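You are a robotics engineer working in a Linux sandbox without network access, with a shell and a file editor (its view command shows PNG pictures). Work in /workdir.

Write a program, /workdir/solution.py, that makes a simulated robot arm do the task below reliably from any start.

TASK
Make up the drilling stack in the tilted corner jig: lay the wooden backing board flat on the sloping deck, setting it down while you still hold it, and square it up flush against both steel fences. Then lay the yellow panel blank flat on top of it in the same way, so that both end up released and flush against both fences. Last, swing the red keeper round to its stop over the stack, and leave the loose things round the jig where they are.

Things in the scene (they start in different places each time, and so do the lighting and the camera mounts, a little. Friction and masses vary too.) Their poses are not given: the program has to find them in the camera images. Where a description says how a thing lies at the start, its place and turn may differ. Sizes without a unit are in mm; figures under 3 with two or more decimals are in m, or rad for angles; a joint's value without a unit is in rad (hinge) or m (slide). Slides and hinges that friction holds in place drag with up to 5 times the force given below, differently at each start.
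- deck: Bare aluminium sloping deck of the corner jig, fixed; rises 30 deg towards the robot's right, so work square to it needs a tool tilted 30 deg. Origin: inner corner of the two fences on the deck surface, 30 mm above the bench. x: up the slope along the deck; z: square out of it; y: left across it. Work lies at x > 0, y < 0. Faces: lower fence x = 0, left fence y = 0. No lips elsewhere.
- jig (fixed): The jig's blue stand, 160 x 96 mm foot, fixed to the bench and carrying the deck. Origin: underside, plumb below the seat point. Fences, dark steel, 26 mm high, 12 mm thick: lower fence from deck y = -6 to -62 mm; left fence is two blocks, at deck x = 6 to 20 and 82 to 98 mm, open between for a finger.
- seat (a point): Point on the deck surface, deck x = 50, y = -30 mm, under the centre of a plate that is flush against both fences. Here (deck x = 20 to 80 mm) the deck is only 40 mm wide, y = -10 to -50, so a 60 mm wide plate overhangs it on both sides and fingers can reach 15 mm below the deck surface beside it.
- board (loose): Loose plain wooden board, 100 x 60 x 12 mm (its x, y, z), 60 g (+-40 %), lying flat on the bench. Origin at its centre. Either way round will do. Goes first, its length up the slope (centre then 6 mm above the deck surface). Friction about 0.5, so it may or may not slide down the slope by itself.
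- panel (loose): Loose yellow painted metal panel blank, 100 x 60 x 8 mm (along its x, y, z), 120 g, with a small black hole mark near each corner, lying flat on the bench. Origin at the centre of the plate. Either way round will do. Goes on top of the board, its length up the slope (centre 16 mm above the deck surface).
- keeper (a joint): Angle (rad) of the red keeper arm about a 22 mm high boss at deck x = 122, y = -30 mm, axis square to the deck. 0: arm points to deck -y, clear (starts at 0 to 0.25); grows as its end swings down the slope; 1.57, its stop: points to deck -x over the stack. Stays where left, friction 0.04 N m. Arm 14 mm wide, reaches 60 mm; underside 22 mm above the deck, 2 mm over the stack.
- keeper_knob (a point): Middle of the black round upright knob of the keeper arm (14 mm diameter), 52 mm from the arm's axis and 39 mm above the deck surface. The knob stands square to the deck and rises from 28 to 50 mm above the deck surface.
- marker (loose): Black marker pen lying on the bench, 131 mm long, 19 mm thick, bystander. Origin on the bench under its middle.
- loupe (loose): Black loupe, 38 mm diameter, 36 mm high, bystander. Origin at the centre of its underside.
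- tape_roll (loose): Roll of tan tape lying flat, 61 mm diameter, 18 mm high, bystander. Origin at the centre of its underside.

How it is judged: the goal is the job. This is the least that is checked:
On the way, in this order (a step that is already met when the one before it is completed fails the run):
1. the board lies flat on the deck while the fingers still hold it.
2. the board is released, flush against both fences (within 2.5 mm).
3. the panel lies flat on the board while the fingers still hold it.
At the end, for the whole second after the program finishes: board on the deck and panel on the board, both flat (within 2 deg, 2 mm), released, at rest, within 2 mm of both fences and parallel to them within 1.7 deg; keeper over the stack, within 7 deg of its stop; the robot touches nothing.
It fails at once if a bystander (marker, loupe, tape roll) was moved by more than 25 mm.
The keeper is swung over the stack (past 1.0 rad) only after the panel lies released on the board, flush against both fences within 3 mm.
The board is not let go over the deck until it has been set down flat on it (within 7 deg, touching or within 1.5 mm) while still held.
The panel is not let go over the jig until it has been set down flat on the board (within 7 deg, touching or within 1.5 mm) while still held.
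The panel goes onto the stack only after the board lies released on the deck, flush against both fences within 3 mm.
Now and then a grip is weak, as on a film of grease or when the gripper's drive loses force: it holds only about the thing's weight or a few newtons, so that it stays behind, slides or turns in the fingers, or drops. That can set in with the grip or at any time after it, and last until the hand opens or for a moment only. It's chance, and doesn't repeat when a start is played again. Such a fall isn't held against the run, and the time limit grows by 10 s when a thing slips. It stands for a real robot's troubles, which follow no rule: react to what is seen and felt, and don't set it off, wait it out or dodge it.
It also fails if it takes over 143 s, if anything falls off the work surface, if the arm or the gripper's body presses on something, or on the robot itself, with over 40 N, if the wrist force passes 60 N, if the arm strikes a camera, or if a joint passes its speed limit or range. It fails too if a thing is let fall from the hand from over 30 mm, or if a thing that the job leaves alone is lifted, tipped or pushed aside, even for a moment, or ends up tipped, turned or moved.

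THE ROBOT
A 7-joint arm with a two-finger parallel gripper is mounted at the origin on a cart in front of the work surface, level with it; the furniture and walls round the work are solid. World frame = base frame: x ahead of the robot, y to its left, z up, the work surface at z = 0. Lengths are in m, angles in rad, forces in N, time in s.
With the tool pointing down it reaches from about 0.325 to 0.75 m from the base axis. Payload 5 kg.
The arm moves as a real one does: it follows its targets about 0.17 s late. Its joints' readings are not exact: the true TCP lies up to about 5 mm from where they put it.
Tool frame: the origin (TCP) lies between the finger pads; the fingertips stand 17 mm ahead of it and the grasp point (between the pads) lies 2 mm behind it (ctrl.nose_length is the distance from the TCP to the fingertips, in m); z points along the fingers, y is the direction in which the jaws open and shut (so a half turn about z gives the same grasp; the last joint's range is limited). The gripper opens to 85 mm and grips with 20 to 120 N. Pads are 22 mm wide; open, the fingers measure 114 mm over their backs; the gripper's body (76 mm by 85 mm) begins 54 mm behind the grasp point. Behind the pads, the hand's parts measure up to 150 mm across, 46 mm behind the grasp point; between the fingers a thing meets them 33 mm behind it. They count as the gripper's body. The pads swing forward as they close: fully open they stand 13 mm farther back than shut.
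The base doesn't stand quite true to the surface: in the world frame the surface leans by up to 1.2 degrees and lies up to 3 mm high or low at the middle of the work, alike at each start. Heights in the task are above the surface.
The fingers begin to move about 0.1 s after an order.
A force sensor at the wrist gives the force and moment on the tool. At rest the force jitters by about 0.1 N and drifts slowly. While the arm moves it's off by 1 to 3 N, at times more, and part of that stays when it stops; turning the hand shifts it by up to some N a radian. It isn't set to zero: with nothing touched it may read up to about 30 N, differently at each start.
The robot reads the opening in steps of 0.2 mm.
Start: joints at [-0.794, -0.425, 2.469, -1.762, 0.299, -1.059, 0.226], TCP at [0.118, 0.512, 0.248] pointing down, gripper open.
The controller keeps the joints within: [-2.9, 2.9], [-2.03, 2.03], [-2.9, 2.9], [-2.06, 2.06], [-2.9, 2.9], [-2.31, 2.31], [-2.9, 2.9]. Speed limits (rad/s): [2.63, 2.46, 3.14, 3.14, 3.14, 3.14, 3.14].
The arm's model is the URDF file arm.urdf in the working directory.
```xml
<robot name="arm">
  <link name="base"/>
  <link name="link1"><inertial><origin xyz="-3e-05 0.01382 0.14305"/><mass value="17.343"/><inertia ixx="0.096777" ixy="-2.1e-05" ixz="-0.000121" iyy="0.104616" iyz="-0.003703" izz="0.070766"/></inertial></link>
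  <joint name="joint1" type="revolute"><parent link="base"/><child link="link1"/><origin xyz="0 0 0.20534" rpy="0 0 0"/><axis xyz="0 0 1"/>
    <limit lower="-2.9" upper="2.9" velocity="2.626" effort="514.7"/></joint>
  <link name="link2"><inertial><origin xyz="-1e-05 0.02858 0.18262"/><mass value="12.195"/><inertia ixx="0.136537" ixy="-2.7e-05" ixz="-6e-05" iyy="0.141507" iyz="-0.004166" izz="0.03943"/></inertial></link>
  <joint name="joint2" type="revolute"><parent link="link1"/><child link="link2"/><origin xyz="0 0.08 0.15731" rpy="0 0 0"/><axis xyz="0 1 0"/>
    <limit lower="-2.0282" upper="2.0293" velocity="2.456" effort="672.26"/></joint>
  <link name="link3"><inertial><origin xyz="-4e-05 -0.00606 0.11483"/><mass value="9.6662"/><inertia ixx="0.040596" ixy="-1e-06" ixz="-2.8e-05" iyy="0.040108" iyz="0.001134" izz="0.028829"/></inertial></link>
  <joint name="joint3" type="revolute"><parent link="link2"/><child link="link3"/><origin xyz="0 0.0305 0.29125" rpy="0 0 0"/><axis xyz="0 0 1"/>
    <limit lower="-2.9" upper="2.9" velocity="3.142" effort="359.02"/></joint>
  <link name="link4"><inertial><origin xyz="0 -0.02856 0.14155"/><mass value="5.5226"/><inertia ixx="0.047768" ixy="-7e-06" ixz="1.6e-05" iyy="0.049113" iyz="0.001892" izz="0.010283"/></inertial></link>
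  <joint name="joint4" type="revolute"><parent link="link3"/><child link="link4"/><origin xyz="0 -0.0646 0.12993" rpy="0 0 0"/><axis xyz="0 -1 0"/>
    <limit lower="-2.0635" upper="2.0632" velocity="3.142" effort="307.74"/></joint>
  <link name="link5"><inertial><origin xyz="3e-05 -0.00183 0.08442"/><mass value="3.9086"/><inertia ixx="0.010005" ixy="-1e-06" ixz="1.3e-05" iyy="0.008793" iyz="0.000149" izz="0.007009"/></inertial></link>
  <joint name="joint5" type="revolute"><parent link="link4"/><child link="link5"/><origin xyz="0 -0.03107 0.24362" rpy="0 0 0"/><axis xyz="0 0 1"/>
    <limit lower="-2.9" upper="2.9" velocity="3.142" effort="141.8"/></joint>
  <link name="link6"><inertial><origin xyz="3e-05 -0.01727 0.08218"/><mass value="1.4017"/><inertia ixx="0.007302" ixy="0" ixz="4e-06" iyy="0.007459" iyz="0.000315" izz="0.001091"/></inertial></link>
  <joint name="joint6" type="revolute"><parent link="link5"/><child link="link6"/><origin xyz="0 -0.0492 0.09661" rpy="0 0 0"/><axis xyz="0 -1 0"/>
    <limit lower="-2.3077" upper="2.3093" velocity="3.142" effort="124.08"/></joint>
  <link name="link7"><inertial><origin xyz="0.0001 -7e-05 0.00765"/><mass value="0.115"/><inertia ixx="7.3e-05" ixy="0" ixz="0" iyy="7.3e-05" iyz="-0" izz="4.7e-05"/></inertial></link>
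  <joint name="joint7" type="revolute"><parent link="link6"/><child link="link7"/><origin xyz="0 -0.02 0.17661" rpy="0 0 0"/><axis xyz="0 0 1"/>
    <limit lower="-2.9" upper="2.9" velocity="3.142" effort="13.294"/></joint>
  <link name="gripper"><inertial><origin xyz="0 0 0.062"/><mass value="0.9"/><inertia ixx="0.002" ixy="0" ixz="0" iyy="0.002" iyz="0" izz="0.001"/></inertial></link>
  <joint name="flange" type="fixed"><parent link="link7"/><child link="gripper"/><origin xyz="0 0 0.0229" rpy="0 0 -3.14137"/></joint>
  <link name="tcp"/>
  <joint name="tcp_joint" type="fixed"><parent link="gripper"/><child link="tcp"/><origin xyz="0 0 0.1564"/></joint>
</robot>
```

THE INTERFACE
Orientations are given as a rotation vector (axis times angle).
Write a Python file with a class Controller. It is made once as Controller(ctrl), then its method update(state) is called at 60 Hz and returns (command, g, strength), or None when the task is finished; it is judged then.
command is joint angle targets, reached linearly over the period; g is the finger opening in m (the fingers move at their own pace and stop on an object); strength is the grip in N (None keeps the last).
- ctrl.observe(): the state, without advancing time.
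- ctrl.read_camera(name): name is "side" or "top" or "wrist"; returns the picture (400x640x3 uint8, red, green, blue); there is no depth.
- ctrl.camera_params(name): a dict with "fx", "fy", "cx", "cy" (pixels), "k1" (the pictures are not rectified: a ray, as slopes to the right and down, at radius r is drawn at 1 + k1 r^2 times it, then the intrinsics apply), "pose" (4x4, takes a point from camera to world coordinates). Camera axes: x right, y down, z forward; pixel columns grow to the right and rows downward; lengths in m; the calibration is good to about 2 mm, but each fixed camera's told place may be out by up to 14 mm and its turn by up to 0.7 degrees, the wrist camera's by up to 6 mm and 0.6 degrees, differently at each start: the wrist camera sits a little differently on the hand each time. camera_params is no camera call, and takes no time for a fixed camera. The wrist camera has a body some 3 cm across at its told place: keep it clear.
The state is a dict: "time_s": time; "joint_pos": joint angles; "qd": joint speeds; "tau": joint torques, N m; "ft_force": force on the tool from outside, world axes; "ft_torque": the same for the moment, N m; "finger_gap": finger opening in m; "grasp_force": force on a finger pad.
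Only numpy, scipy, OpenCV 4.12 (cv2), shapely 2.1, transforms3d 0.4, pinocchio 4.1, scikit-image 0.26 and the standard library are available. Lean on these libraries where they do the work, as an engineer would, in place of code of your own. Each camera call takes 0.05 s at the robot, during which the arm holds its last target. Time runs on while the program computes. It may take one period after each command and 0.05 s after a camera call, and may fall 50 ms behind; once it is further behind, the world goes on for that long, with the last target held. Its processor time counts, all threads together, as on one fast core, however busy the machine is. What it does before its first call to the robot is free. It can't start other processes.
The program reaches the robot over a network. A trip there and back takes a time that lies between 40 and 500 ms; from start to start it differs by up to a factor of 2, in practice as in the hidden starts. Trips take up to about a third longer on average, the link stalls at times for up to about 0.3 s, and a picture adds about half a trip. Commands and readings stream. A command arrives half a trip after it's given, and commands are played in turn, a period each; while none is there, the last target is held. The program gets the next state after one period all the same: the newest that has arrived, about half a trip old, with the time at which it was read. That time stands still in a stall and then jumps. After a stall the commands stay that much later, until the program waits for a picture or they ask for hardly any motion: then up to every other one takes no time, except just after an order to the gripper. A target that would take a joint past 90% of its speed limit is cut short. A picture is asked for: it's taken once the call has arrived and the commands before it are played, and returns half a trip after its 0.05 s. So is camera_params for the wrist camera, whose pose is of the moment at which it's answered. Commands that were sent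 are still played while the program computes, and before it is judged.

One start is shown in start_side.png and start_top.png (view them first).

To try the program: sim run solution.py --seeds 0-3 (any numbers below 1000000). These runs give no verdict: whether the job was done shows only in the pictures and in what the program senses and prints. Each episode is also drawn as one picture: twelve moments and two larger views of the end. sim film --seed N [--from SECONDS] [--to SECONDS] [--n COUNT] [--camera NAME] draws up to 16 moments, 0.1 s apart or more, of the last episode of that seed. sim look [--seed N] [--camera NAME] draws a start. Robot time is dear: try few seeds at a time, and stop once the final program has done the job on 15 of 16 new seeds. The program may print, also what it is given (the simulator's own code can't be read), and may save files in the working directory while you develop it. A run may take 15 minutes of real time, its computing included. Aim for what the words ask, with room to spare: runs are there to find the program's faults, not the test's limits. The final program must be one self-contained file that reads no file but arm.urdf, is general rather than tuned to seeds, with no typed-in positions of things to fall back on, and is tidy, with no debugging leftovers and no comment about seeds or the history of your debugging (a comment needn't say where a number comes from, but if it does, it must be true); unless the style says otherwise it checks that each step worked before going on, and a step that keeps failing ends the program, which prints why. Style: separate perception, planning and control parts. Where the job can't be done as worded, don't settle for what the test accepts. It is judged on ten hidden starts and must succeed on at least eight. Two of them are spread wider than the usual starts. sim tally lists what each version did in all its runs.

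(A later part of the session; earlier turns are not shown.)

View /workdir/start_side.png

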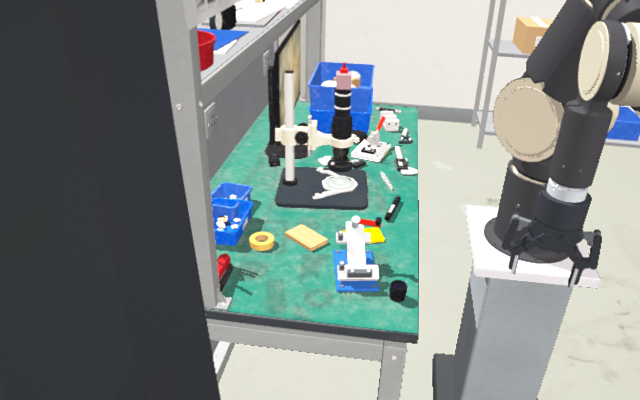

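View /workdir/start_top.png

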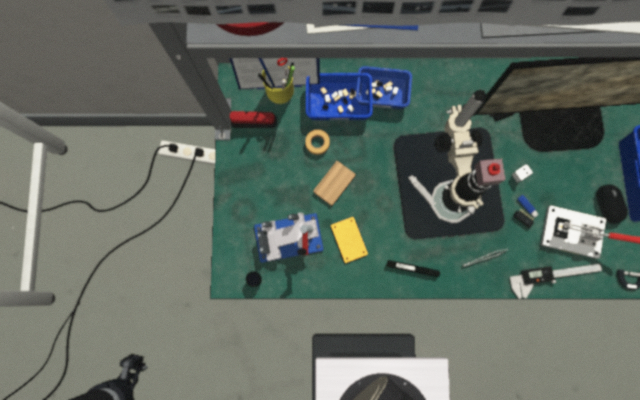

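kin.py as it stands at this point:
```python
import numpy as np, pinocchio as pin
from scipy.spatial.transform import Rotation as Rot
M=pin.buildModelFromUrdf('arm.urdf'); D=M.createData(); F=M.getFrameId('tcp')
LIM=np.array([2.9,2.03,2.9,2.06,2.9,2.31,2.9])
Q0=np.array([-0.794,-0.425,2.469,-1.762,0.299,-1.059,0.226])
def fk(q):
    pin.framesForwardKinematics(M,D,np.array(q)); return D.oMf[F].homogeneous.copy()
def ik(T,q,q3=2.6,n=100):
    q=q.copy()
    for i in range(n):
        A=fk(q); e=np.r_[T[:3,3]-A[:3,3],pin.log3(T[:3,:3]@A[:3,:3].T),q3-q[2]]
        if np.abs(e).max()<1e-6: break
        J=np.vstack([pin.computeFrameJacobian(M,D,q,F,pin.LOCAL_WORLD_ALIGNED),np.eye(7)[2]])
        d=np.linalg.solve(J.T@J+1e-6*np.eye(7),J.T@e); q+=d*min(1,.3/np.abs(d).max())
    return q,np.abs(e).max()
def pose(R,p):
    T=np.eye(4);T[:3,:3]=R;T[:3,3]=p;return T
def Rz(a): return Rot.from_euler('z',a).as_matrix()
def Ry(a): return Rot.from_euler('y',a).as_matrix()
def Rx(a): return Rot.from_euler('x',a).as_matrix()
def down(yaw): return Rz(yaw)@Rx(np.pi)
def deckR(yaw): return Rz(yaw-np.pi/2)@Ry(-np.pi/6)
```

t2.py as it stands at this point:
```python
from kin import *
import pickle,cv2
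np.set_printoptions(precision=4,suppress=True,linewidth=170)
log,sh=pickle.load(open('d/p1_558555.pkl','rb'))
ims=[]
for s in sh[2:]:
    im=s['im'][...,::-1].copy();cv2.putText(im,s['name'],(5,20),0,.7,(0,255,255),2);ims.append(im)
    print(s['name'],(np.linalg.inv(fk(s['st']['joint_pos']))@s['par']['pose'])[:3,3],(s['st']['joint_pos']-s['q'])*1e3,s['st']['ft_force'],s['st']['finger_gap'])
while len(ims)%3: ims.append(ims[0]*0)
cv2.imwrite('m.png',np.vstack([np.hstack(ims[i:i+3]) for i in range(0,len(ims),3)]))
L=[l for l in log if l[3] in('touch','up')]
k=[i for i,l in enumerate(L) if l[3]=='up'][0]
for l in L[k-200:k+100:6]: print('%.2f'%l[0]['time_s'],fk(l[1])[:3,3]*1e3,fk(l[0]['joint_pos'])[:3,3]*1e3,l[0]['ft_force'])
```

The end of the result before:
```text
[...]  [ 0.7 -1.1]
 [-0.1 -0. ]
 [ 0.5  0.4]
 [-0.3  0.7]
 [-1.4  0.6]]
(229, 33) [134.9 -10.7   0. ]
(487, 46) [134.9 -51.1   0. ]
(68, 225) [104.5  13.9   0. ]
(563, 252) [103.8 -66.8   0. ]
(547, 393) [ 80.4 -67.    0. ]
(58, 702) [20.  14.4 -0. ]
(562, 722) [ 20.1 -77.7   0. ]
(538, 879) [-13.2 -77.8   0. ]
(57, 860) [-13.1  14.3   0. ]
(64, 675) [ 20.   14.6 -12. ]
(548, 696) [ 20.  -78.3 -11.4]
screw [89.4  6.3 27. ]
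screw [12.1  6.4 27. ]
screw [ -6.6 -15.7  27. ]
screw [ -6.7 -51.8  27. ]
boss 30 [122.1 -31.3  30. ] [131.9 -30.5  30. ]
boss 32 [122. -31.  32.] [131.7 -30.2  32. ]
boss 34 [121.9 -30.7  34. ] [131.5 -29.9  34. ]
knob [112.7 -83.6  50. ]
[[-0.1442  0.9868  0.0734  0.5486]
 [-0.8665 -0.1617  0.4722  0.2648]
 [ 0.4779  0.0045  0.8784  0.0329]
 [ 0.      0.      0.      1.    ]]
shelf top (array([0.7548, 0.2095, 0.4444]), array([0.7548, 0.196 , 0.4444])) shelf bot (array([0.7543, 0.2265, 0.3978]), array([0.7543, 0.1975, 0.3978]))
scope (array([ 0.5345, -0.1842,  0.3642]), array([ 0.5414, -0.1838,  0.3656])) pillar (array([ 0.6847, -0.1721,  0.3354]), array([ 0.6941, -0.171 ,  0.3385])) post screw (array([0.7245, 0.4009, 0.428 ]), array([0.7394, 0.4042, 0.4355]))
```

```bash
cd /workdir; cat > vis.py <<'E'
import numpy as np, cv2, pinocchio as pin, itertools
from scipy.ndimage import map_coordinates, gaussian_filter1d
from kin import *
MM=1e-3
def apply(T,p): return np.asarray(p)@T[:3,:3].T+T[:3,3]
inv=np.linalg.inv
def nudge(T,x): return T@pose(pin.exp3(np.asarray(x[3:],float)),x[:3])
class View:
    def __init__(s,im,par,T):
        s.im=im.astype(np.float32); s.f=np.array([par['fx'],par['fy']]); s.c=np.array([par['cx'],par['cy']]); s.k=par['k1']; s.T=T
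    def px(s,p):
        n=p[...,:2]/p[...,2:]; return n*(1+s.k*(n*n).sum(-1,keepdims=True))*s.f+s.c
    def ray(s,uv):
        d=(uv-s.c)/s.f;n=d
        for i in range(8): n=d/(1+s.k*(n*n).sum(-1,keepdims=True))
        return np.concatenate([n,np.ones_like(n[...,:1])],-1)
class Box:
    def __init__(s,x,y,z,mat,T=np.eye(4)):
        b=np.array([x,y,z],float)*MM; s.half=np.abs(b[:,1]-b[:,0])/2; s.T=T@pose(np.eye(3),b.mean(1)); s.mat=mat
    def edges(s,step=2*MM):
        P=[];Dd=[]
        for a in range(3):
            n=int(2*s.half[a]/step)
            if n<1: continue
            t=((np.arange(n)+.5)/n*2-1)
            for u,v in itertools.product((-1,1),repeat=2):
                p=np.zeros((n,3));p[:,a]=t;p[:,(a+1)%3]=u;p[:,(a+2)%3]=v
                P.append(apply(s.T,p*s.half));Dd.append(np.tile(s.T[:3,a],(n,1)))
        return np.vstack(P),np.vstack(Dd)
def cast(boxes,rays):
    """boxes: list of (Box, camera<-frame)"""
    depth=np.full(len(rays),np.inf);mat=np.zeros(len(rays),int)
    for b,T in boxes:
        I=inv(T@b.T);d=rays@I[:3,:3].T;d[np.abs(d)<1e-12]=1e-12
        a,c=(-b.half-I[:3,3])/d,(b.half-I[:3,3])/d
        n,f=np.minimum(a,c).max(1),np.maximum(a,c).min(1)
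        h=(n<f)&(n>0)&(n<depth);depth[h]=n[h];mat[h]=b.mat
    return depth,mat
def outline(v,boxes,T,others=(),clear=3.):
    E=[b.edges()+(np.full(len(b.edges()[0]),i),) for i,b in enumerate(boxes) if b.mat>0]
    P,Dd,I=(np.concatenate(x) for x in zip(*E))
    pc=apply(T,P);uv=v.px(pc);t=v.px(apply(T,P+Dd*MM))-uv;t/=np.linalg.norm(t,axis=1,keepdims=True)+1e-12;n=t[:,::-1]*[1,-1]
    sc=[(b,T) for b in boxes]+list(others)
    ok=(uv>5).all(1)&(uv<[634,394]).all(1)&(pc[:,2]>.02)
    ok&=cast(sc,pc/pc[:,2:])[0]>pc[:,2]-.5*MM
    m=[cast(sc,v.ray(uv+n*o))[1] for o in(-clear,-.15,.15,clear)]
    ok&=(m[0]==m[1])&(m[2]==m[3])&(m[1]!=m[2])&(m[1]>=0)&(m[2]>=0)
    return P[ok],n[ok],m[1][ok],m[2][ok],I[ok]
def profile(v,uv,n,R):
    s=np.arange(-R-3,R+3.01,.5);g=(uv[:,None]+s[None,:,None]*n[:,None]).astype(np.float32)
    return s,cv2.remap(v.im,g[...,0],g[...,1],cv2.INTER_LINEAR,borderMode=cv2.BORDER_REPLICATE)
def find(v,uv,n,R):
    s,c=profile(v,uv,n,R);L=np.log(c+8)
    f=np.stack([.5*L.mean(-1),2*(L[...,0]-L[...,1]),2*(L[...,2]-L[...,1])],-1)
    g=np.linalg.norm(f[:,6:]-f[:,:-6],axis=-1)[:,3:-3];ss=s[6:-6]
    k=(g*(1-.4*(ss/R)**2)).argmax(1);r=np.arange(len(k));st=g[r,k]
    w=c[r[:,None],k[:,None]+6+np.arange(-5,6)]
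    d=w[:,-2:].mean(1)-w[:,:2].mean(1);pr=(w*d[:,None]).sum(-1);dp=np.maximum(np.diff(pr,axis=1),0)**2
    off=(dp*np.arange(-4.5,5)*.5).sum(1)/(dp.sum(1)+1e-9)
    return ss[k]+off,st>.25
def fit(v,boxes,T,others=(),radii=(10,6,4,3,2.5),prior=None,dbg=None):
    T0=T.copy()
    for R in radii:
        P,n,a,b,I=outline(v,boxes,T,others);uv=v.px(apply(T,P));o,ok=find(v,uv,n,R)
        P,n,tg=P[ok],n[ok],(uv+n*o[:,None])[ok];I=I[ok]
        res=lambda T:((v.px(apply(T,P))-tg)*n).sum(1)
        for it in range(5):
            r=res(T);J=np.stack([(res(nudge(T,e*1e-5))-r)/1e-5 for e in np.eye(6)],1)
            sg=max(.3,1.5*np.median(np.abs(r)));w=1/(1+(r/(2*sg))**2)**2
            H=J.T@(J*w[:,None])/sg**2;g=J.T@(w*r)/sg**2
            T=nudge(T,-np.linalg.solve(H+np.eye(6),g))
    r=res(T)
    if dbg is not None: dbg.update(P=P,n=n,tg=tg,r=r,I=I,sd=np.sqrt(np.diag(inv(H))),frac=(np.abs(r)<1).sum()/len(ok))
    return T
def draw(v,d,k=2):
    im=cv2.resize(v.im.astype(np.uint8)[...,::-1],None,fx=k,fy=k,interpolation=cv2.INTER_CUBIC)
    for t,r in zip(d['tg'],d['r']): cv2.circle(im,tuple(np.round((t+.5)*k-.5).astype(int)),1,(0,255,0) if abs(r)<.5 else (0,255,255) if abs(r)<1 else (0,0,255),-1)
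    return im
E
cat > t4.py <<'E'
from vis import *
import pickle
from scipy.optimize import least_squares
np.set_printoptions(precision=2,suppress=True,linewidth=170)
log,sh=pickle.load(open('d/p1_558555.pkl','rb'))
S={s['name']:s for s in sh};W=np.load('d/W.npy')
def jig(p,ang=.18):
    K=pose(Rz(-ang),np.array([122,-30,0])*MM)
    return [Box((p[0],20),(p[1],p[2]),(p[3],0),1),Box((80,p[4]),(p[5],p[2]),(p[3],0),1),Box((0,p[6]),(-50,-10),(p[3],0),1),
     Box((-12,0),(-62,-6),(0,26),2),Box((6,20),(0,12),(0,26),2),Box((82,98),(0,12),(0,26),2),
     Box((111,133),(-41,-19),(0,33),-1),Box((-9,9),(-62,0),(21,30),-1,K),Box((-9,9),(-61,-43),(22,51),-1,K)]
def fingers(gap): return [Box((-14,14),(s*(gap/2-1),s*(gap/2+22)),(-30,8),-1) for s in(1,-1)]+[Box((-20,20),(s*(gap/2-12),s*(gap/2+35)),(-80,-28),-1) for s in(1,-1)]
p=np.array([-12.5,-77,14,-12,104,-66,134.])
Ms=inv(fk(S['start']['st']['joint_pos']))@S['start']['par']['pose']
names=['over','v0','v1','t10','t6','tl','tr','tq','tb'];Ts={}
for it in range(4):
  A=[];B=[];ims=[]
  for nme in names:
    s=S[nme];v=View(s['im'],s['par'],s['par']['pose']);d={}
    oth=[(b,inv(Ms)) for b in fingers(85)]
    T=Ts[nme]=fit(v,jig(p),Ts.get(nme,inv(v.T)@W),oth,radii=(25,18,12,8,6,4,3,2.5) if it==0 else (3,2.5),dbg=d)
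    X=v.T@T
    if it in(0,3):print(nme,X[:3,3]*1e3,np.degrees(pin.log3(deckR(-.15).T@X[:3,:3])),len(d['r']),'%.2f %.2f'%(np.median(np.abs(d['r'])),d['frac']),d['sd']*[1e3,1e3,1e3,57,57,57])
    ims.append(draw(v,d,1))
    bx=jig(p);loc=np.array([apply(inv(bx[i].T),x)/bx[i].half for i,x in zip(d['I'],d['P'])])
    def res(p,T):
        b=jig(p);P=np.array([apply(b[i].T,l*b[i].half) for i,l in zip(d['I'],loc)]);return ((v.px(apply(T,P))-d['tg'])*d['n']).sum(1)
    r=res(p,T);w=1/(1+(r/.6)**2)
    Jp=np.stack([(res(p+e*.01,T)-r)/.01 for e in np.eye(7)],1)*w[:,None];Jx=np.stack([(res(p,nudge(T,e*1e-5))-r)/1e-5 for e in np.eye(6)],1)*w[:,None]
    N=np.eye(len(r))-Jx@np.linalg.pinv(Jx);A.append(N@Jp);B.append(N@(r*w))
  p=p-np.linalg.lstsq(np.vstack(A),np.concatenate(B),rcond=None)[0];print(p)
pickle.dump(Ts,open('d/Ts.pkl','wb'))
cv2.imwrite('m.png',np.vstack([np.hstack(ims[i:i+3]) for i in range(0,9,3)]))
E
python t4.py
```

View /workdir/m.png

```text
over [547.69 261.03  35.88] [-0.52  1.02 -0.84] 415 0.22 0.87 [0.05 0.03 0.1  0.07 0.06 0.02]
v0 [546.6  258.96  32.58] [-1.35  0.83 -0.82] 427 0.42 0.88 [0.07 0.06 0.18 0.12 0.12 0.04]
v1 [549.42 263.6   34.79] [-0.43  0.2  -1.15] 405 0.20 0.90 [0.07 0.03 0.08 0.05 0.05 0.02]
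t10 [546.04 263.15  28.02] [-0.92  0.67 -0.72] 415 0.37 0.92 [0.05 0.04 0.15 0.11 0.12 0.03]
t6 [548.73 264.67  34.05] [-0.65  0.87 -0.94] 417 0.40 0.85 [0.05 0.04 0.13 0.1  0.1  0.03]
tl [548.14 267.66  35.14] [-0.73  1.27 -0.25] 404 0.46 0.84 [0.05 0.06 0.16 0.19 0.13 0.06]
tr [549.67 263.44  33.65] [-0.94  0.45 -0.94] 165 0.24 0.85 [0.05 0.06 0.21 0.1  0.11 0.03]
tq [547.19 261.38  35.2 ] [-0.63  0.3  -1.03] 411 0.41 0.81 [0.03 0.06 0.23 0.14 0.1  0.04]
tb [549.82 261.57  37.09] [-0.82  0.06 -0.85] 427 0.49 0.66 [0.08 0.05 0.26 0.14 0.1  0.04]
[-12.87 -77.5   14.01 -12.1  104.06 -66.03 134.24]
[-13.05 -77.75  14.03 -12.16 104.16 -66.05 134.43]
[-13.16 -77.88  14.04 -12.19 104.25 -66.07 134.57]
over [547.7  261.14  34.79] [-0.64  0.71 -0.84] 419 0.20 0.88 [0.05 0.03 0.09 0.07 0.08 0.02]
v0 [546.48 258.84  31.57] [-1.2   0.79 -0.97] 424 0.35 0.90 [0.06 0.05 0.15 0.11 0.1  0.04]
v1 [549.47 263.88  33.92] [-0.42 -0.04 -1.18] 410 0.18 0.91 [0.07 0.03 0.07 0.05 0.05 0.02]
t10 [546.1  263.01  27.25] [-0.71  0.49 -0.84] 415 0.26 0.93 [0.04 0.03 0.11 0.08 0.08 0.02]
t6 [548.86 264.59  33.39] [-0.35  0.63 -1.1 ] 429 0.30 0.87 [0.03 0.03 0.09 0.07 0.08 0.02]
tl [548.36 267.56  34.59] [-0.66  1.4  -0.28] 406 0.29 0.89 [0.04 0.03 0.11 0.11 0.09 0.03]
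tr [550.1  263.25  32.39] [-0.95 -0.17 -1.23] 170 0.22 0.86 [0.04 0.05 0.18 0.08 0.1  0.03]
tq [547.01 261.18  34.72] [-0.5   0.28 -1.07] 405 0.31 0.82 [0.03 0.05 0.17 0.12 0.08 0.03]
tb [549.64 260.01  35.75] [-0.95 -0.27 -0.97] 430 0.39 0.85 [0.05 0.04 0.18 0.11 0.07 0.03]
[-13.22 -77.95  14.04 -12.2  104.33 -66.08 134.68]
```

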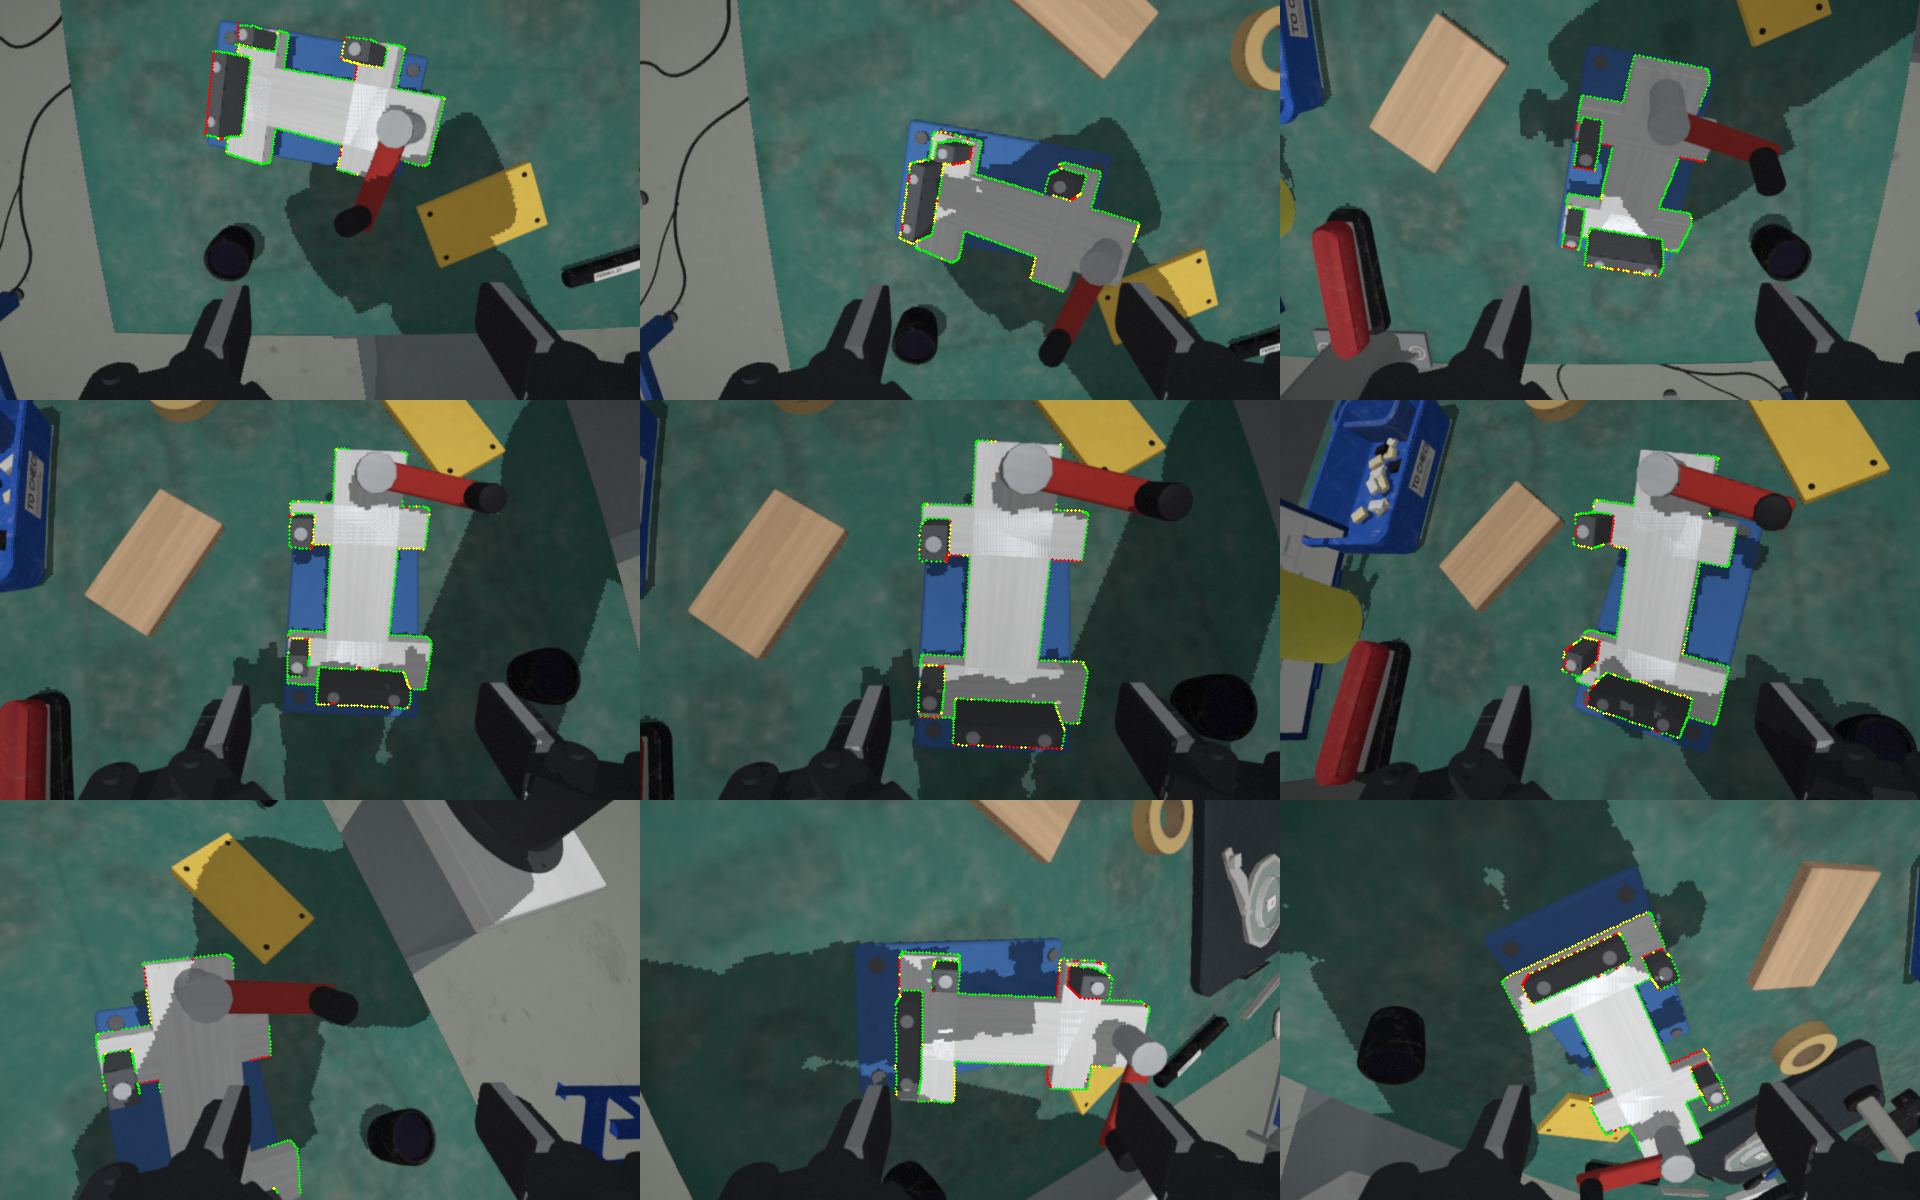

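```bash
cd /workdir; cat > t5.py <<'E'
from vis import *
import pickle
np.set_printoptions(precision=2,suppress=True,linewidth=170)
log,sh=pickle.load(open('d/p1_558555.pkl','rb'))
t=np.array([l[0]['time_s'] for l in log]);q=np.array([l[0]['joint_pos'] for l in log])
for s in sh[3:14]:
    if s['name'] not in('t10','t6','v0','pb'): continue
    ts=s['st']['time_s'];print(s['name'],ts,(s['st']['joint_pos']-s['q'])*1e3)
    i=np.searchsorted(t,ts)
    for k in list(range(i-40,i,6))+[i-1,i,i+1,i+3]: print('  %.2f'%t[k],(q[k]-s['q'])*1e3,(log[k][1]-s['q'])[1]*1e3)
E
python t5.py
```

```text
v0 10.025 [ 1.28  0.92 -0.07 -0.18  0.02  0.05  0.01]
  8.88 [ 117.84 -124.44 -162.86 -203.77   98.71   78.99  -68.88] -0.7810858126020559
  8.98 [  93.65 -106.81 -126.95 -166.87   78.36   65.53  -53.6 ] 0.0
  9.08 [  57.81  -75.93  -78.83 -117.53   51.39   47.98  -34.24] 0.0
  9.18 [ 24.53 -39.4  -36.07 -63.78  25.57  26.99 -16.87] 0.0
  9.27 [  6.74 -12.17 -13.49 -27.22  11.28  13.16  -7.62] 0.0
  9.37 [-1.12  5.41 -3.03 -7.82  3.64  4.81 -2.49] 0.0
  9.45 [-0.78  5.64 -2.08 -3.82  1.44  2.02 -0.92] 0.0
  9.53 [ 0.55 -0.38 -1.86 -1.86  0.51  0.95 -0.32] 0.0
  10.33 [ 0.08  0.96 -0.06 -0.    0.02  0.01  0.01] 3.2139768624261933e-07
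  10.36 [ 0.06  0.96 -0.06 -0.    0.03  0.01  0.01] 3.553809468925806e-07
  10.38 [ 0.05  0.96 -0.06 -0.    0.02  0.01  0.01] 5.187428264719074e-07
t10 15.4167 [ 0.38  3.12 -0.53 -0.07  0.15  0.11  0.01]
  14.29 [ -68.53 -348.54 -397.75 -397.52  553.62  560.66 -482.12] -1.826220883672347
  14.38 [ -39.97 -310.48 -368.   -346.09  471.79  494.   -385.48] 0.0
  14.49 [  12.19 -207.54 -301.86 -218.12  333.3   339.56 -237.58] 0.0
  14.59 [  33.47  -97.23 -194.73 -105.45  188.88  184.76 -121.35] 0.0
  14.68 [ 21.3  -19.83 -73.13 -42.95  80.68  77.86 -50.69] 0.0
  14.79 [  4.04  17.09 -10.85 -12.21  24.2   23.04 -15.09] 0.0
  14.88 [-1.14 12.58 -6.2  -4.34  8.41  8.02 -5.09] 0.0
  14.93 [-1.37  5.43 -6.23 -2.7   5.2   5.   -3.07] 0.0
  15.77 [ 0.38  2.05 -0.1  -0.06  0.01  0.01  0.01] 0.0005742623703230976
  15.78 [ 0.38  2.05 -0.09 -0.06  0.01  0.01  0.01] 0.004372427528043232
  15.81 [ 0.38  2.05 -0.08 -0.06  0.01  0.01  0.01] 0.03258000243877568
t6 17.4417 [ 0.15 -0.07  0.08  0.04 -0.01 -0.02  0.02]
  16.30 [  -8.41   -7.3    81.64   72.33  -46.19 -103.05    1.58] -0.07784150522449629
  16.39 [ -8.34  -7.39  68.67  59.24 -37.77 -85.39   1.76] 0.0
  16.50 [ -6.8   -6.96  43.    36.7  -24.16 -54.97   1.77] 0.0
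  16.59 [ -4.06  -4.82  21.46  18.77 -12.94 -29.47   1.73] 0.0
  16.70 [ -1.08  -1.09   6.25   6.13  -4.78 -10.82   0.84] 0.0
  16.80 [ 0.04  0.89  2.64  2.28 -1.73 -3.87  0.42] 0.0
  16.88 [ 0.15  1.03  1.74  1.09 -0.72 -1.53  0.25] 0.0
  16.94 [ 0.16  0.96  1.22  0.74 -0.41 -0.83  0.18] 0.0
  17.77 [ 0.16 -0.07  0.02  0.01 -0.   -0.01  0.  ] -0.042635014173786345
  17.78 [ 0.16 -0.07  0.02  0.01 -0.   -0.    0.01] -0.32663067509197674
  17.82 [ 0.16 -0.07  0.01  0.01 -0.   -0.    0.  ] -2.3646981795462096
pb 34.2917 [-0.    1.45 -0.21  0.06 -0.01 -0.02  0.01]
  33.12 [   8.67 -163.11   -0.11   29.4  -113.29 -171.69   99.76] -0.9188120821992385
  33.23 [   7.73 -141.12   -0.25   20.64  -95.05 -137.07   83.66] 0.0
  33.30 [   6.18 -110.83   -0.24   12.96  -74.16 -101.94   65.43] 0.0
  33.42 [  3.08 -50.24  -0.2    4.12 -37.05 -47.56  33.4 ] 0.0
  33.52 [  0.95  -7.98  -0.18   0.84 -14.51 -18.07  13.7 ] 0.0
  33.62 [ 0.02  8.15 -0.19  0.05 -4.35 -5.41  4.24] 0.0
  33.72 [-0.01  2.28 -0.2   0.06 -1.59 -1.9   1.5 ] 0.0
  33.77 [-0.   -3.99 -0.21  0.06 -0.86 -0.97  0.77] 0.0
  34.60 [-0.01  1.33 -0.21  0.06 -0.01 -0.01  0.  ] 0.0
  34.61 [-0.01  1.33 -0.21  0.06 -0.01 -0.01  0.  ] 0.0
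  34.64 [-0.01  1.33 -0.21  0.06 -0.01 -0.01  0.  ] 0.0
```

```bash
cd /workdir; cat > t4.py <<'E'
from vis import *
import pickle,sys
np.set_printoptions(precision=2,suppress=True,linewidth=170)
log,sh=pickle.load(open('d/p1_558555.pkl','rb'))
S={s['name']:s for s in sh};W=np.load('d/W.npy')
def jig(p,ang=.18):
    K=pose(Rz(-ang),np.array([122,-30,0])*MM)
    return [Box((p[0],p[7]),(p[1],p[2]),(p[3],0),1),Box((p[8],p[4]),(p[5],p[2]),(p[3],0),1),Box((0,p[6]),(p[9],p[10]),(p[3],0),1),
     Box((p[11],0),(-62,-6),(0,p[12]),2),Box((6,20),(0,p[13]),(0,p[12]),2),Box((p[14],98),(0,p[13]),(0,p[12]),2),
     Box((111,133),(-41,-19),(0,33),-1),Box((-9,9),(-62,0),(21,30),-1,K),Box((-9,9),(-61,-43),(22,51),-1,K)]
def fingers(gap): return [Box((-14,14),(s*(gap/2-1),s*(gap/2+22)),(-30,8),-1) for s in(1,-1)]+[Box((-20,20),(s*(gap/2-12),s*(gap/2+35)),(-80,-28),-1) for s in(1,-1)]
p=np.array([-13,-78,14,-12,104,-66,134.,20,80,-50,-10,-12,26,12,82])
Ms=inv(fk(S['start']['st']['joint_pos']))@S['start']['par']['pose']
names=['over','v0','v1','t10','t6','tl','tr','tq','tb'];Ts=pickle.load(open('d/Ts.pkl','rb'))
for it in range(8):
  A=[];B=[];ims=[]
  for nme in names:
    s=S[nme];v=View(s['im'],s['par'],s['par']['pose']);d={}
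    oth=[(b,inv(Ms)) for b in fingers(85)]
    T=Ts[nme]=fit(v,jig(p),Ts[nme],oth,radii=(3,2.5),dbg=d)
    X=v.T@T
    if it in(7,):print(nme,X[:3,3]*1e3,np.degrees(pin.log3(deckR(-.15).T@X[:3,:3])),len(d['r']),'%.2f %.2f'%(np.median(np.abs(d['r'])),d['frac']),d['sd']*[1e3,1e3,1e3,57,57,57])
    ims.append(draw(v,d,1))
    bx=jig(p);loc=np.array([apply(inv(bx[i].T),x)/bx[i].half for i,x in zip(d['I'],d['P'])])
    def res(p,T):
        b=jig(p);P=np.array([apply(b[i].T,l*b[i].half) for i,l in zip(d['I'],loc)]);return ((v.px(apply(T,P))-d['tg'])*d['n']).sum(1)
    r=res(p,T);w=1/(1+(r/1.)**2)
    s_,c=profile(v,d['tg'],d['n'],0);br=np.tanh(2*np.log(c[:,-2].sum(1)/c[:,1].sum(1)))
    Jp=np.stack([(res(p+e*.01,T)-r)/.01 for e in np.eye(len(p))]+[br],1)*w[:,None];Jx=np.stack([(res(p,nudge(T,e*1e-5))-r)/1e-5 for e in np.eye(6)],1)*w[:,None]
    N=np.eye(len(r))-Jx@np.linalg.pinv(Jx);A.append(N@Jp);B.append(N@(r*w))
  x=np.linalg.lstsq(np.vstack(A),np.concatenate(B),rcond=None)[0];p=p-x[:-1];print(p,x[-1])
pickle.dump(Ts,open('d/Ts.pkl','wb'))
cv2.imwrite('m.png',np.vstack([np.hstack(ims[i:i+3]) for i in range(0,9,3)]))
E
python t4.py
```

```text
[-13.07 -77.73  13.66 -11.8  103.85 -65.76 133.95  19.91  80.58 -49.77 -10.39 -11.86  25.38  11.85  82.28] 0.3124584515078137
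[-13.16 -77.64  13.57 -11.8  103.83 -65.65 133.94  19.92  80.7  -49.69 -10.42 -11.8   25.23  11.8   82.44] 0.2856258597205856
[-13.2  -77.62  13.55 -11.81 103.84 -65.62 133.95  19.93  80.74 -49.68 -10.42 -11.77  25.2   11.79  82.5 ] 0.2733958734042572
[-13.2  -77.62  13.55 -11.82 103.84 -65.61 133.95  19.93  80.75 -49.67 -10.42 -11.75  25.2   11.79  82.52] 0.269053047582358
[-13.21 -77.62  13.55 -11.82 103.85 -65.61 133.96  19.93  80.75 -49.67 -10.42 -11.74  25.21  11.79  82.53] 0.2675495342950162
[-13.22 -77.63  13.54 -11.82 103.85 -65.62 133.95  19.93  80.75 -49.68 -10.42 -11.73  25.21  11.78  82.53] 0.2668823873124625
[-13.22 -77.63  13.54 -11.82 103.85 -65.62 133.96  19.93  80.75 -49.68 -10.42 -11.73  25.22  11.78  82.53] 0.26682721414247607
over [547.8  260.82  36.87] [-0.35 -0.22 -0.76] 437 0.23 0.97 [0.06 0.03 0.09 0.06 0.07 0.02]
v0 [547.13 259.03  33.  ] [-1.02 -0.4  -0.67] 397 0.26 0.96 [0.05 0.04 0.12 0.08 0.07 0.03]
v1 [549.68 263.03  36.32] [-0.06 -0.34 -1.19] 382 0.22 0.99 [0.08 0.03 0.08 0.05 0.04 0.02]
t10 [546.27 263.25  28.39] [-0.45 -1.11 -0.73] 403 0.23 0.94 [0.04 0.02 0.09 0.07 0.09 0.02]
t6 [548.98 264.77  34.47] [-0.03 -0.58 -0.97] 405 0.21 0.98 [0.03 0.02 0.07 0.05 0.06 0.02]
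tl [548.17 267.6   35.61] [-0.27 -0.31 -0.66] 382 0.30 0.93 [0.04 0.04 0.11 0.12 0.09 0.04]
tr [550.32 263.27  34.3 ] [-0.43 -0.81 -1.2 ] 141 0.20 0.97 [0.04 0.05 0.17 0.08 0.08 0.03]
tq [547.86 261.78  35.84] [-0.89  0.26 -1.05] 382 0.21 0.89 [0.02 0.04 0.12 0.07 0.06 0.02]
tb [550.   261.32  37.16] [-0.87  0.07 -0.96] 411 0.30 0.93 [0.04 0.03 0.15 0.09 0.06 0.03]
[-13.22 -77.63  13.54 -11.82 103.85 -65.62 133.95  19.93  80.75 -49.68 -10.42 -11.73  25.22  11.77  82.53] 0.2661555983042305
```

```bash
cd /workdir; python - <<'E'
s=open('vis.py').read()
s=s.replace("s.im=im.astype(np.float32);","s.raw=im; s.im=(im.astype(np.float32)/255)**2.2;").replace("L=np.log(c+8)","L=np.log(c**(1/2.2)+.03)").replace("dp=np.maximum(np.diff(pr,axis=1),0)**2","dp=np.maximum(np.diff(pr,axis=1),0);dp=(dp/(dp.max(1,keepdims=True)+1e-12))**2").replace("v.im.astype(np.uint8)","v.raw")
open('vis.py','w').write(s)
E
python t4.py; python -c "
import pickle,cv2,numpy as np
log,sh=pickle.load(open('d/p1_558555.pkl','rb'))
S={s['name']:s['im'][...,::-1] for s in sh}
z=lambda n,x,y,w,h,k=8:cv2.resize(S[n][y:y+h,x:x+w],None,fx=k,fy=k,interpolation=cv2.INTER_NEAREST)
cv2.imwrite('m2.png',np.vstack([np.hstack([z('t6',270,90,100,80),z('board',10,80,100,80)]),np.hstack([z('pa',10,280,100,80),z('g60',420,260,100,80)])]))
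print(S['t6'][200,320:335,1],S['t6'][150:166,430,1],S['t6'][292:305,360,1])"
```

View /workdir/m2.png

```text
[-13.05 -77.73  13.68 -11.9  103.81 -65.74 133.95  19.89  80.54 -49.73 -10.41 -11.87  25.37  11.86  82.28] 0.08001411567306896
[-13.12 -77.64  13.6  -11.84 103.81 -65.65 133.96  19.9   80.7  -49.67 -10.44 -11.8   25.29  11.82  82.41] 0.07289938420176782
[-13.18 -77.62  13.57 -11.85 103.82 -65.61 133.97  19.89  80.76 -49.65 -10.45 -11.76  25.29  11.8   82.48] 0.06783458826885617
[-13.22 -77.63  13.57 -11.84 103.84 -65.62 133.99  19.91  80.77 -49.66 -10.45 -11.73  25.3   11.79  82.51] 0.05922299319492355
[-13.23 -77.63  13.57 -11.87 103.83 -65.61 133.98  19.89  80.78 -49.65 -10.45 -11.72  25.3   11.79  82.52] 0.06306869469618286
[-13.22 -77.63  13.57 -11.84 103.84 -65.62 134.    19.92  80.78 -49.66 -10.44 -11.71  25.32  11.79  82.52] 0.057164625656495494
[-13.23 -77.63  13.57 -11.87 103.83 -65.62 133.99  19.89  80.78 -49.66 -10.45 -11.71  25.31  11.79  82.52] 0.06256346124360139
over [547.71 260.75  35.92] [-0.65 -0.08 -0.79] 397 0.14 0.96 [0.05 0.02 0.08 0.06 0.06 0.02]
v0 [547.06 258.93  32.68] [-1.02 -0.28 -0.77] 398 0.16 0.96 [0.04 0.04 0.09 0.06 0.06 0.02]
v1 [549.56 263.2   35.59] [-0.17 -0.3  -1.16] 382 0.15 0.98 [0.07 0.03 0.07 0.04 0.04 0.02]
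t10 [546.24 263.08  27.88] [-0.69 -0.63 -0.79] 384 0.14 0.93 [0.03 0.02 0.08 0.06 0.07 0.02]
t6 [548.92 264.6   33.93] [-0.29 -0.34 -1.  ] 387 0.13 0.97 [0.03 0.02 0.06 0.05 0.06 0.02]
tl [548.23 267.55  35.19] [-0.45 -0.07 -0.55] 378 0.24 0.94 [0.03 0.03 0.09 0.09 0.07 0.03]
tr [550.34 263.3   34.07] [-0.47 -0.55 -1.25] 140 0.17 0.98 [0.04 0.04 0.17 0.08 0.08 0.03]
tq [547.48 261.34  35.19] [-0.87  0.09 -1.  ] 383 0.22 0.92 [0.02 0.04 0.13 0.08 0.06 0.02]
tb [549.9  260.72  36.63] [-1.1  -0.05 -1.01] 410 0.21 0.98 [0.03 0.02 0.1  0.06 0.04 0.02]
[-13.23 -77.63  13.57 -11.84 103.85 -65.62 134.    19.92  80.78 -49.66 -10.45 -11.7   25.32  11.78  82.52] 0.05558312359944792
[ 89  89  88  76  50  47  71 125 166 180 184 184 184 186 186] [179 179 177 176 176 177 177 176 176 169 137 100  85  84  84  85] [104 104 104 105 105 105 107 104  79  49  36  36  34]
```

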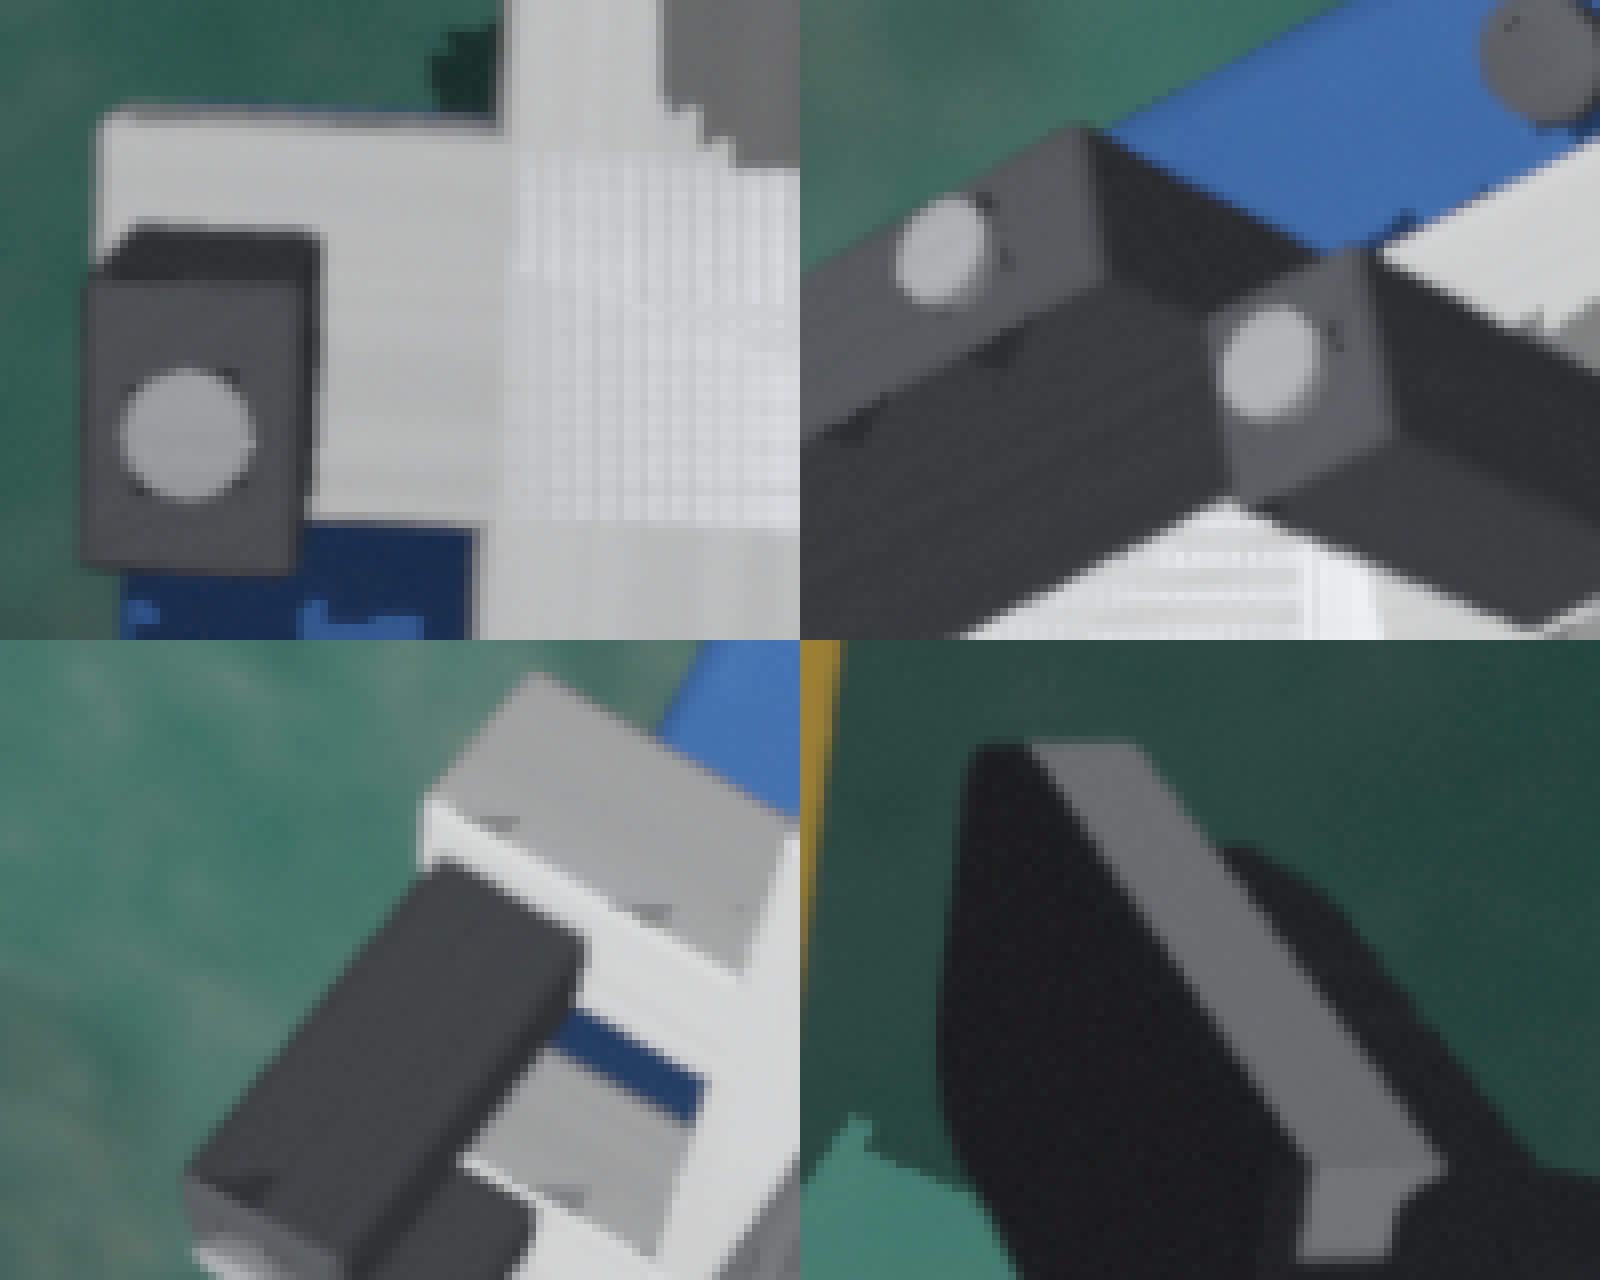

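```bash
cd /workdir; python - <<'E'
s=open('vis.py').read()
s=s.replace("def __init__(s,x,y,z,mat,T=np.eye(4)):","def __init__(s,x,y,z,mat,T=np.eye(4),r=0):\n        s.r=r*MM")
s=s.replace("P=[];Dd=[]","P=[];Dd=[];O=[]").replace("Dd.append(np.tile(s.T[:3,a],(n,1)))","Dd.append(np.tile(s.T[:3,a],(n,1)));p[:,a]=0;O.append(p@s.T[:3,:3].T)").replace("return np.vstack(P),np.vstack(Dd)","return np.vstack(P),np.vstack(Dd),np.vstack(O)")
s=s.replace("P,Dd,I=(np","P,Dd,O,I=(np")
s=s.replace("    return P[ok],n[ok],m[1][ok],m[2][ok],I[ok]","""    e=np.cross(P-inv(T)[:3,3],Dd);e/=np.linalg.norm(e,axis=1,keepdims=True);e*=np.sign((e*O).sum(1,keepdims=True))
    outline.dP=(e-O)[ok];outline.P0=P[ok];P=P+(e-O)*np.array([b.r for b in boxes])[I,None]
    return P[ok],n[ok],m[1][ok],m[2][ok],I[ok]""")
s=s.replace("I=I[ok]\n","I=I[ok];dP=outline.dP[ok];P0=outline.P0[ok]\n").replace("dbg.update(P=P,","dbg.update(P=P,dP=dP,P0=P0,")
open('vis.py','w').write(s)
s=open('t4.py').read()
s=s.replace("(p[3],0),1)","(p[3],0),1,r=p[15])").replace("p[12]),2)","p[12]),2,r=p[16])").replace("12,82])","12,82,1,1])").replace("zip(d['I'],d['P'])","zip(d['I'],d['P0'])")
s=s.replace("zip(d['I'],loc)]);","zip(d['I'],loc)])+d['dP']*np.array([b[i].r for i in d['I']])[:,None];")
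open('t4.py','w').write(s)
E
python t4.py
```

```text
[-13.42 -77.81  13.75 -11.92 103.8  -65.81 133.9   19.91  80.33 -49.82 -10.29 -11.96  25.83  11.92  82.08   0.41   0.97] -0.04939709273466694
[-13.45 -77.69  13.67 -11.82 103.73 -65.69 133.84  19.85  80.45 -49.72 -10.35 -11.91  25.82  11.9   82.12   0.14   0.91] -0.024669282552988236
[-13.46 -77.69  13.66 -11.81 103.75 -65.69 133.87  19.9   80.47 -49.73 -10.35 -11.87  25.79  11.89  82.14   0.16   0.86] -0.030196971848017784
[-13.42 -77.65  13.63 -11.78 103.71 -65.64 133.83  19.84  80.51 -49.69 -10.37 -11.88  25.79  11.9   82.15   0.05   0.84] -0.012118789306997224
[-13.44 -77.66  13.64 -11.73 103.74 -65.67 133.86  19.9   80.49 -49.71 -10.35 -11.86  25.82  11.89  82.14   0.06   0.86] -0.03151563597965946
[-13.42 -77.63  13.62 -11.74 103.7  -65.63 133.82  19.83  80.52 -49.68 -10.37 -11.88  25.8   11.9   82.15  -0.02   0.85] -0.010705911242466195
[-13.43 -77.65  13.64 -11.72 103.73 -65.66 133.85  19.9   80.5  -49.7  -10.36 -11.86  25.82  11.89  82.14   0.04   0.86] -0.029643267674671212
over [547.65 260.58  35.81] [-0.68  0.02 -0.79] 397 0.12 0.97 [0.05 0.02 0.08 0.06 0.06 0.02]
v0 [546.98 258.8   32.8 ] [-0.96 -0.15 -0.77] 397 0.13 0.95 [0.04 0.03 0.09 0.06 0.06 0.02]
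v1 [549.48 263.07  35.42] [-0.19 -0.22 -1.17] 382 0.14 0.98 [0.07 0.03 0.07 0.04 0.04 0.02]
t10 [546.19 262.97  28.07] [-0.67 -0.46 -0.8 ] 390 0.13 0.93 [0.03 0.02 0.08 0.06 0.07 0.02]
t6 [548.86 264.44  34.06] [-0.29 -0.18 -1.01] 387 0.18 0.97 [0.03 0.02 0.06 0.05 0.06 0.02]
tl [548.19 267.45  35.4 ] [-0.35  0.08 -0.58] 383 0.21 0.94 [0.03 0.02 0.08 0.08 0.07 0.03]
tr [550.25 263.16  34.  ] [-0.52 -0.4  -1.25] 146 0.15 0.98 [0.04 0.04 0.16 0.08 0.08 0.02]
tq [547.48 261.3   35.23] [-0.83 -0.   -0.98] 381 0.15 0.92 [0.02 0.03 0.11 0.07 0.05 0.02]
tb [549.81 260.42  36.43] [-1.11 -0.18 -1.01] 411 0.14 0.98 [0.02 0.02 0.09 0.05 0.04 0.02]
[-13.42 -77.64  13.62 -11.75 103.7  -65.64 133.83  19.84  80.52 -49.68 -10.37 -11.87  25.79  11.9   82.15  -0.01   0.84] -0.014397202203954677
```

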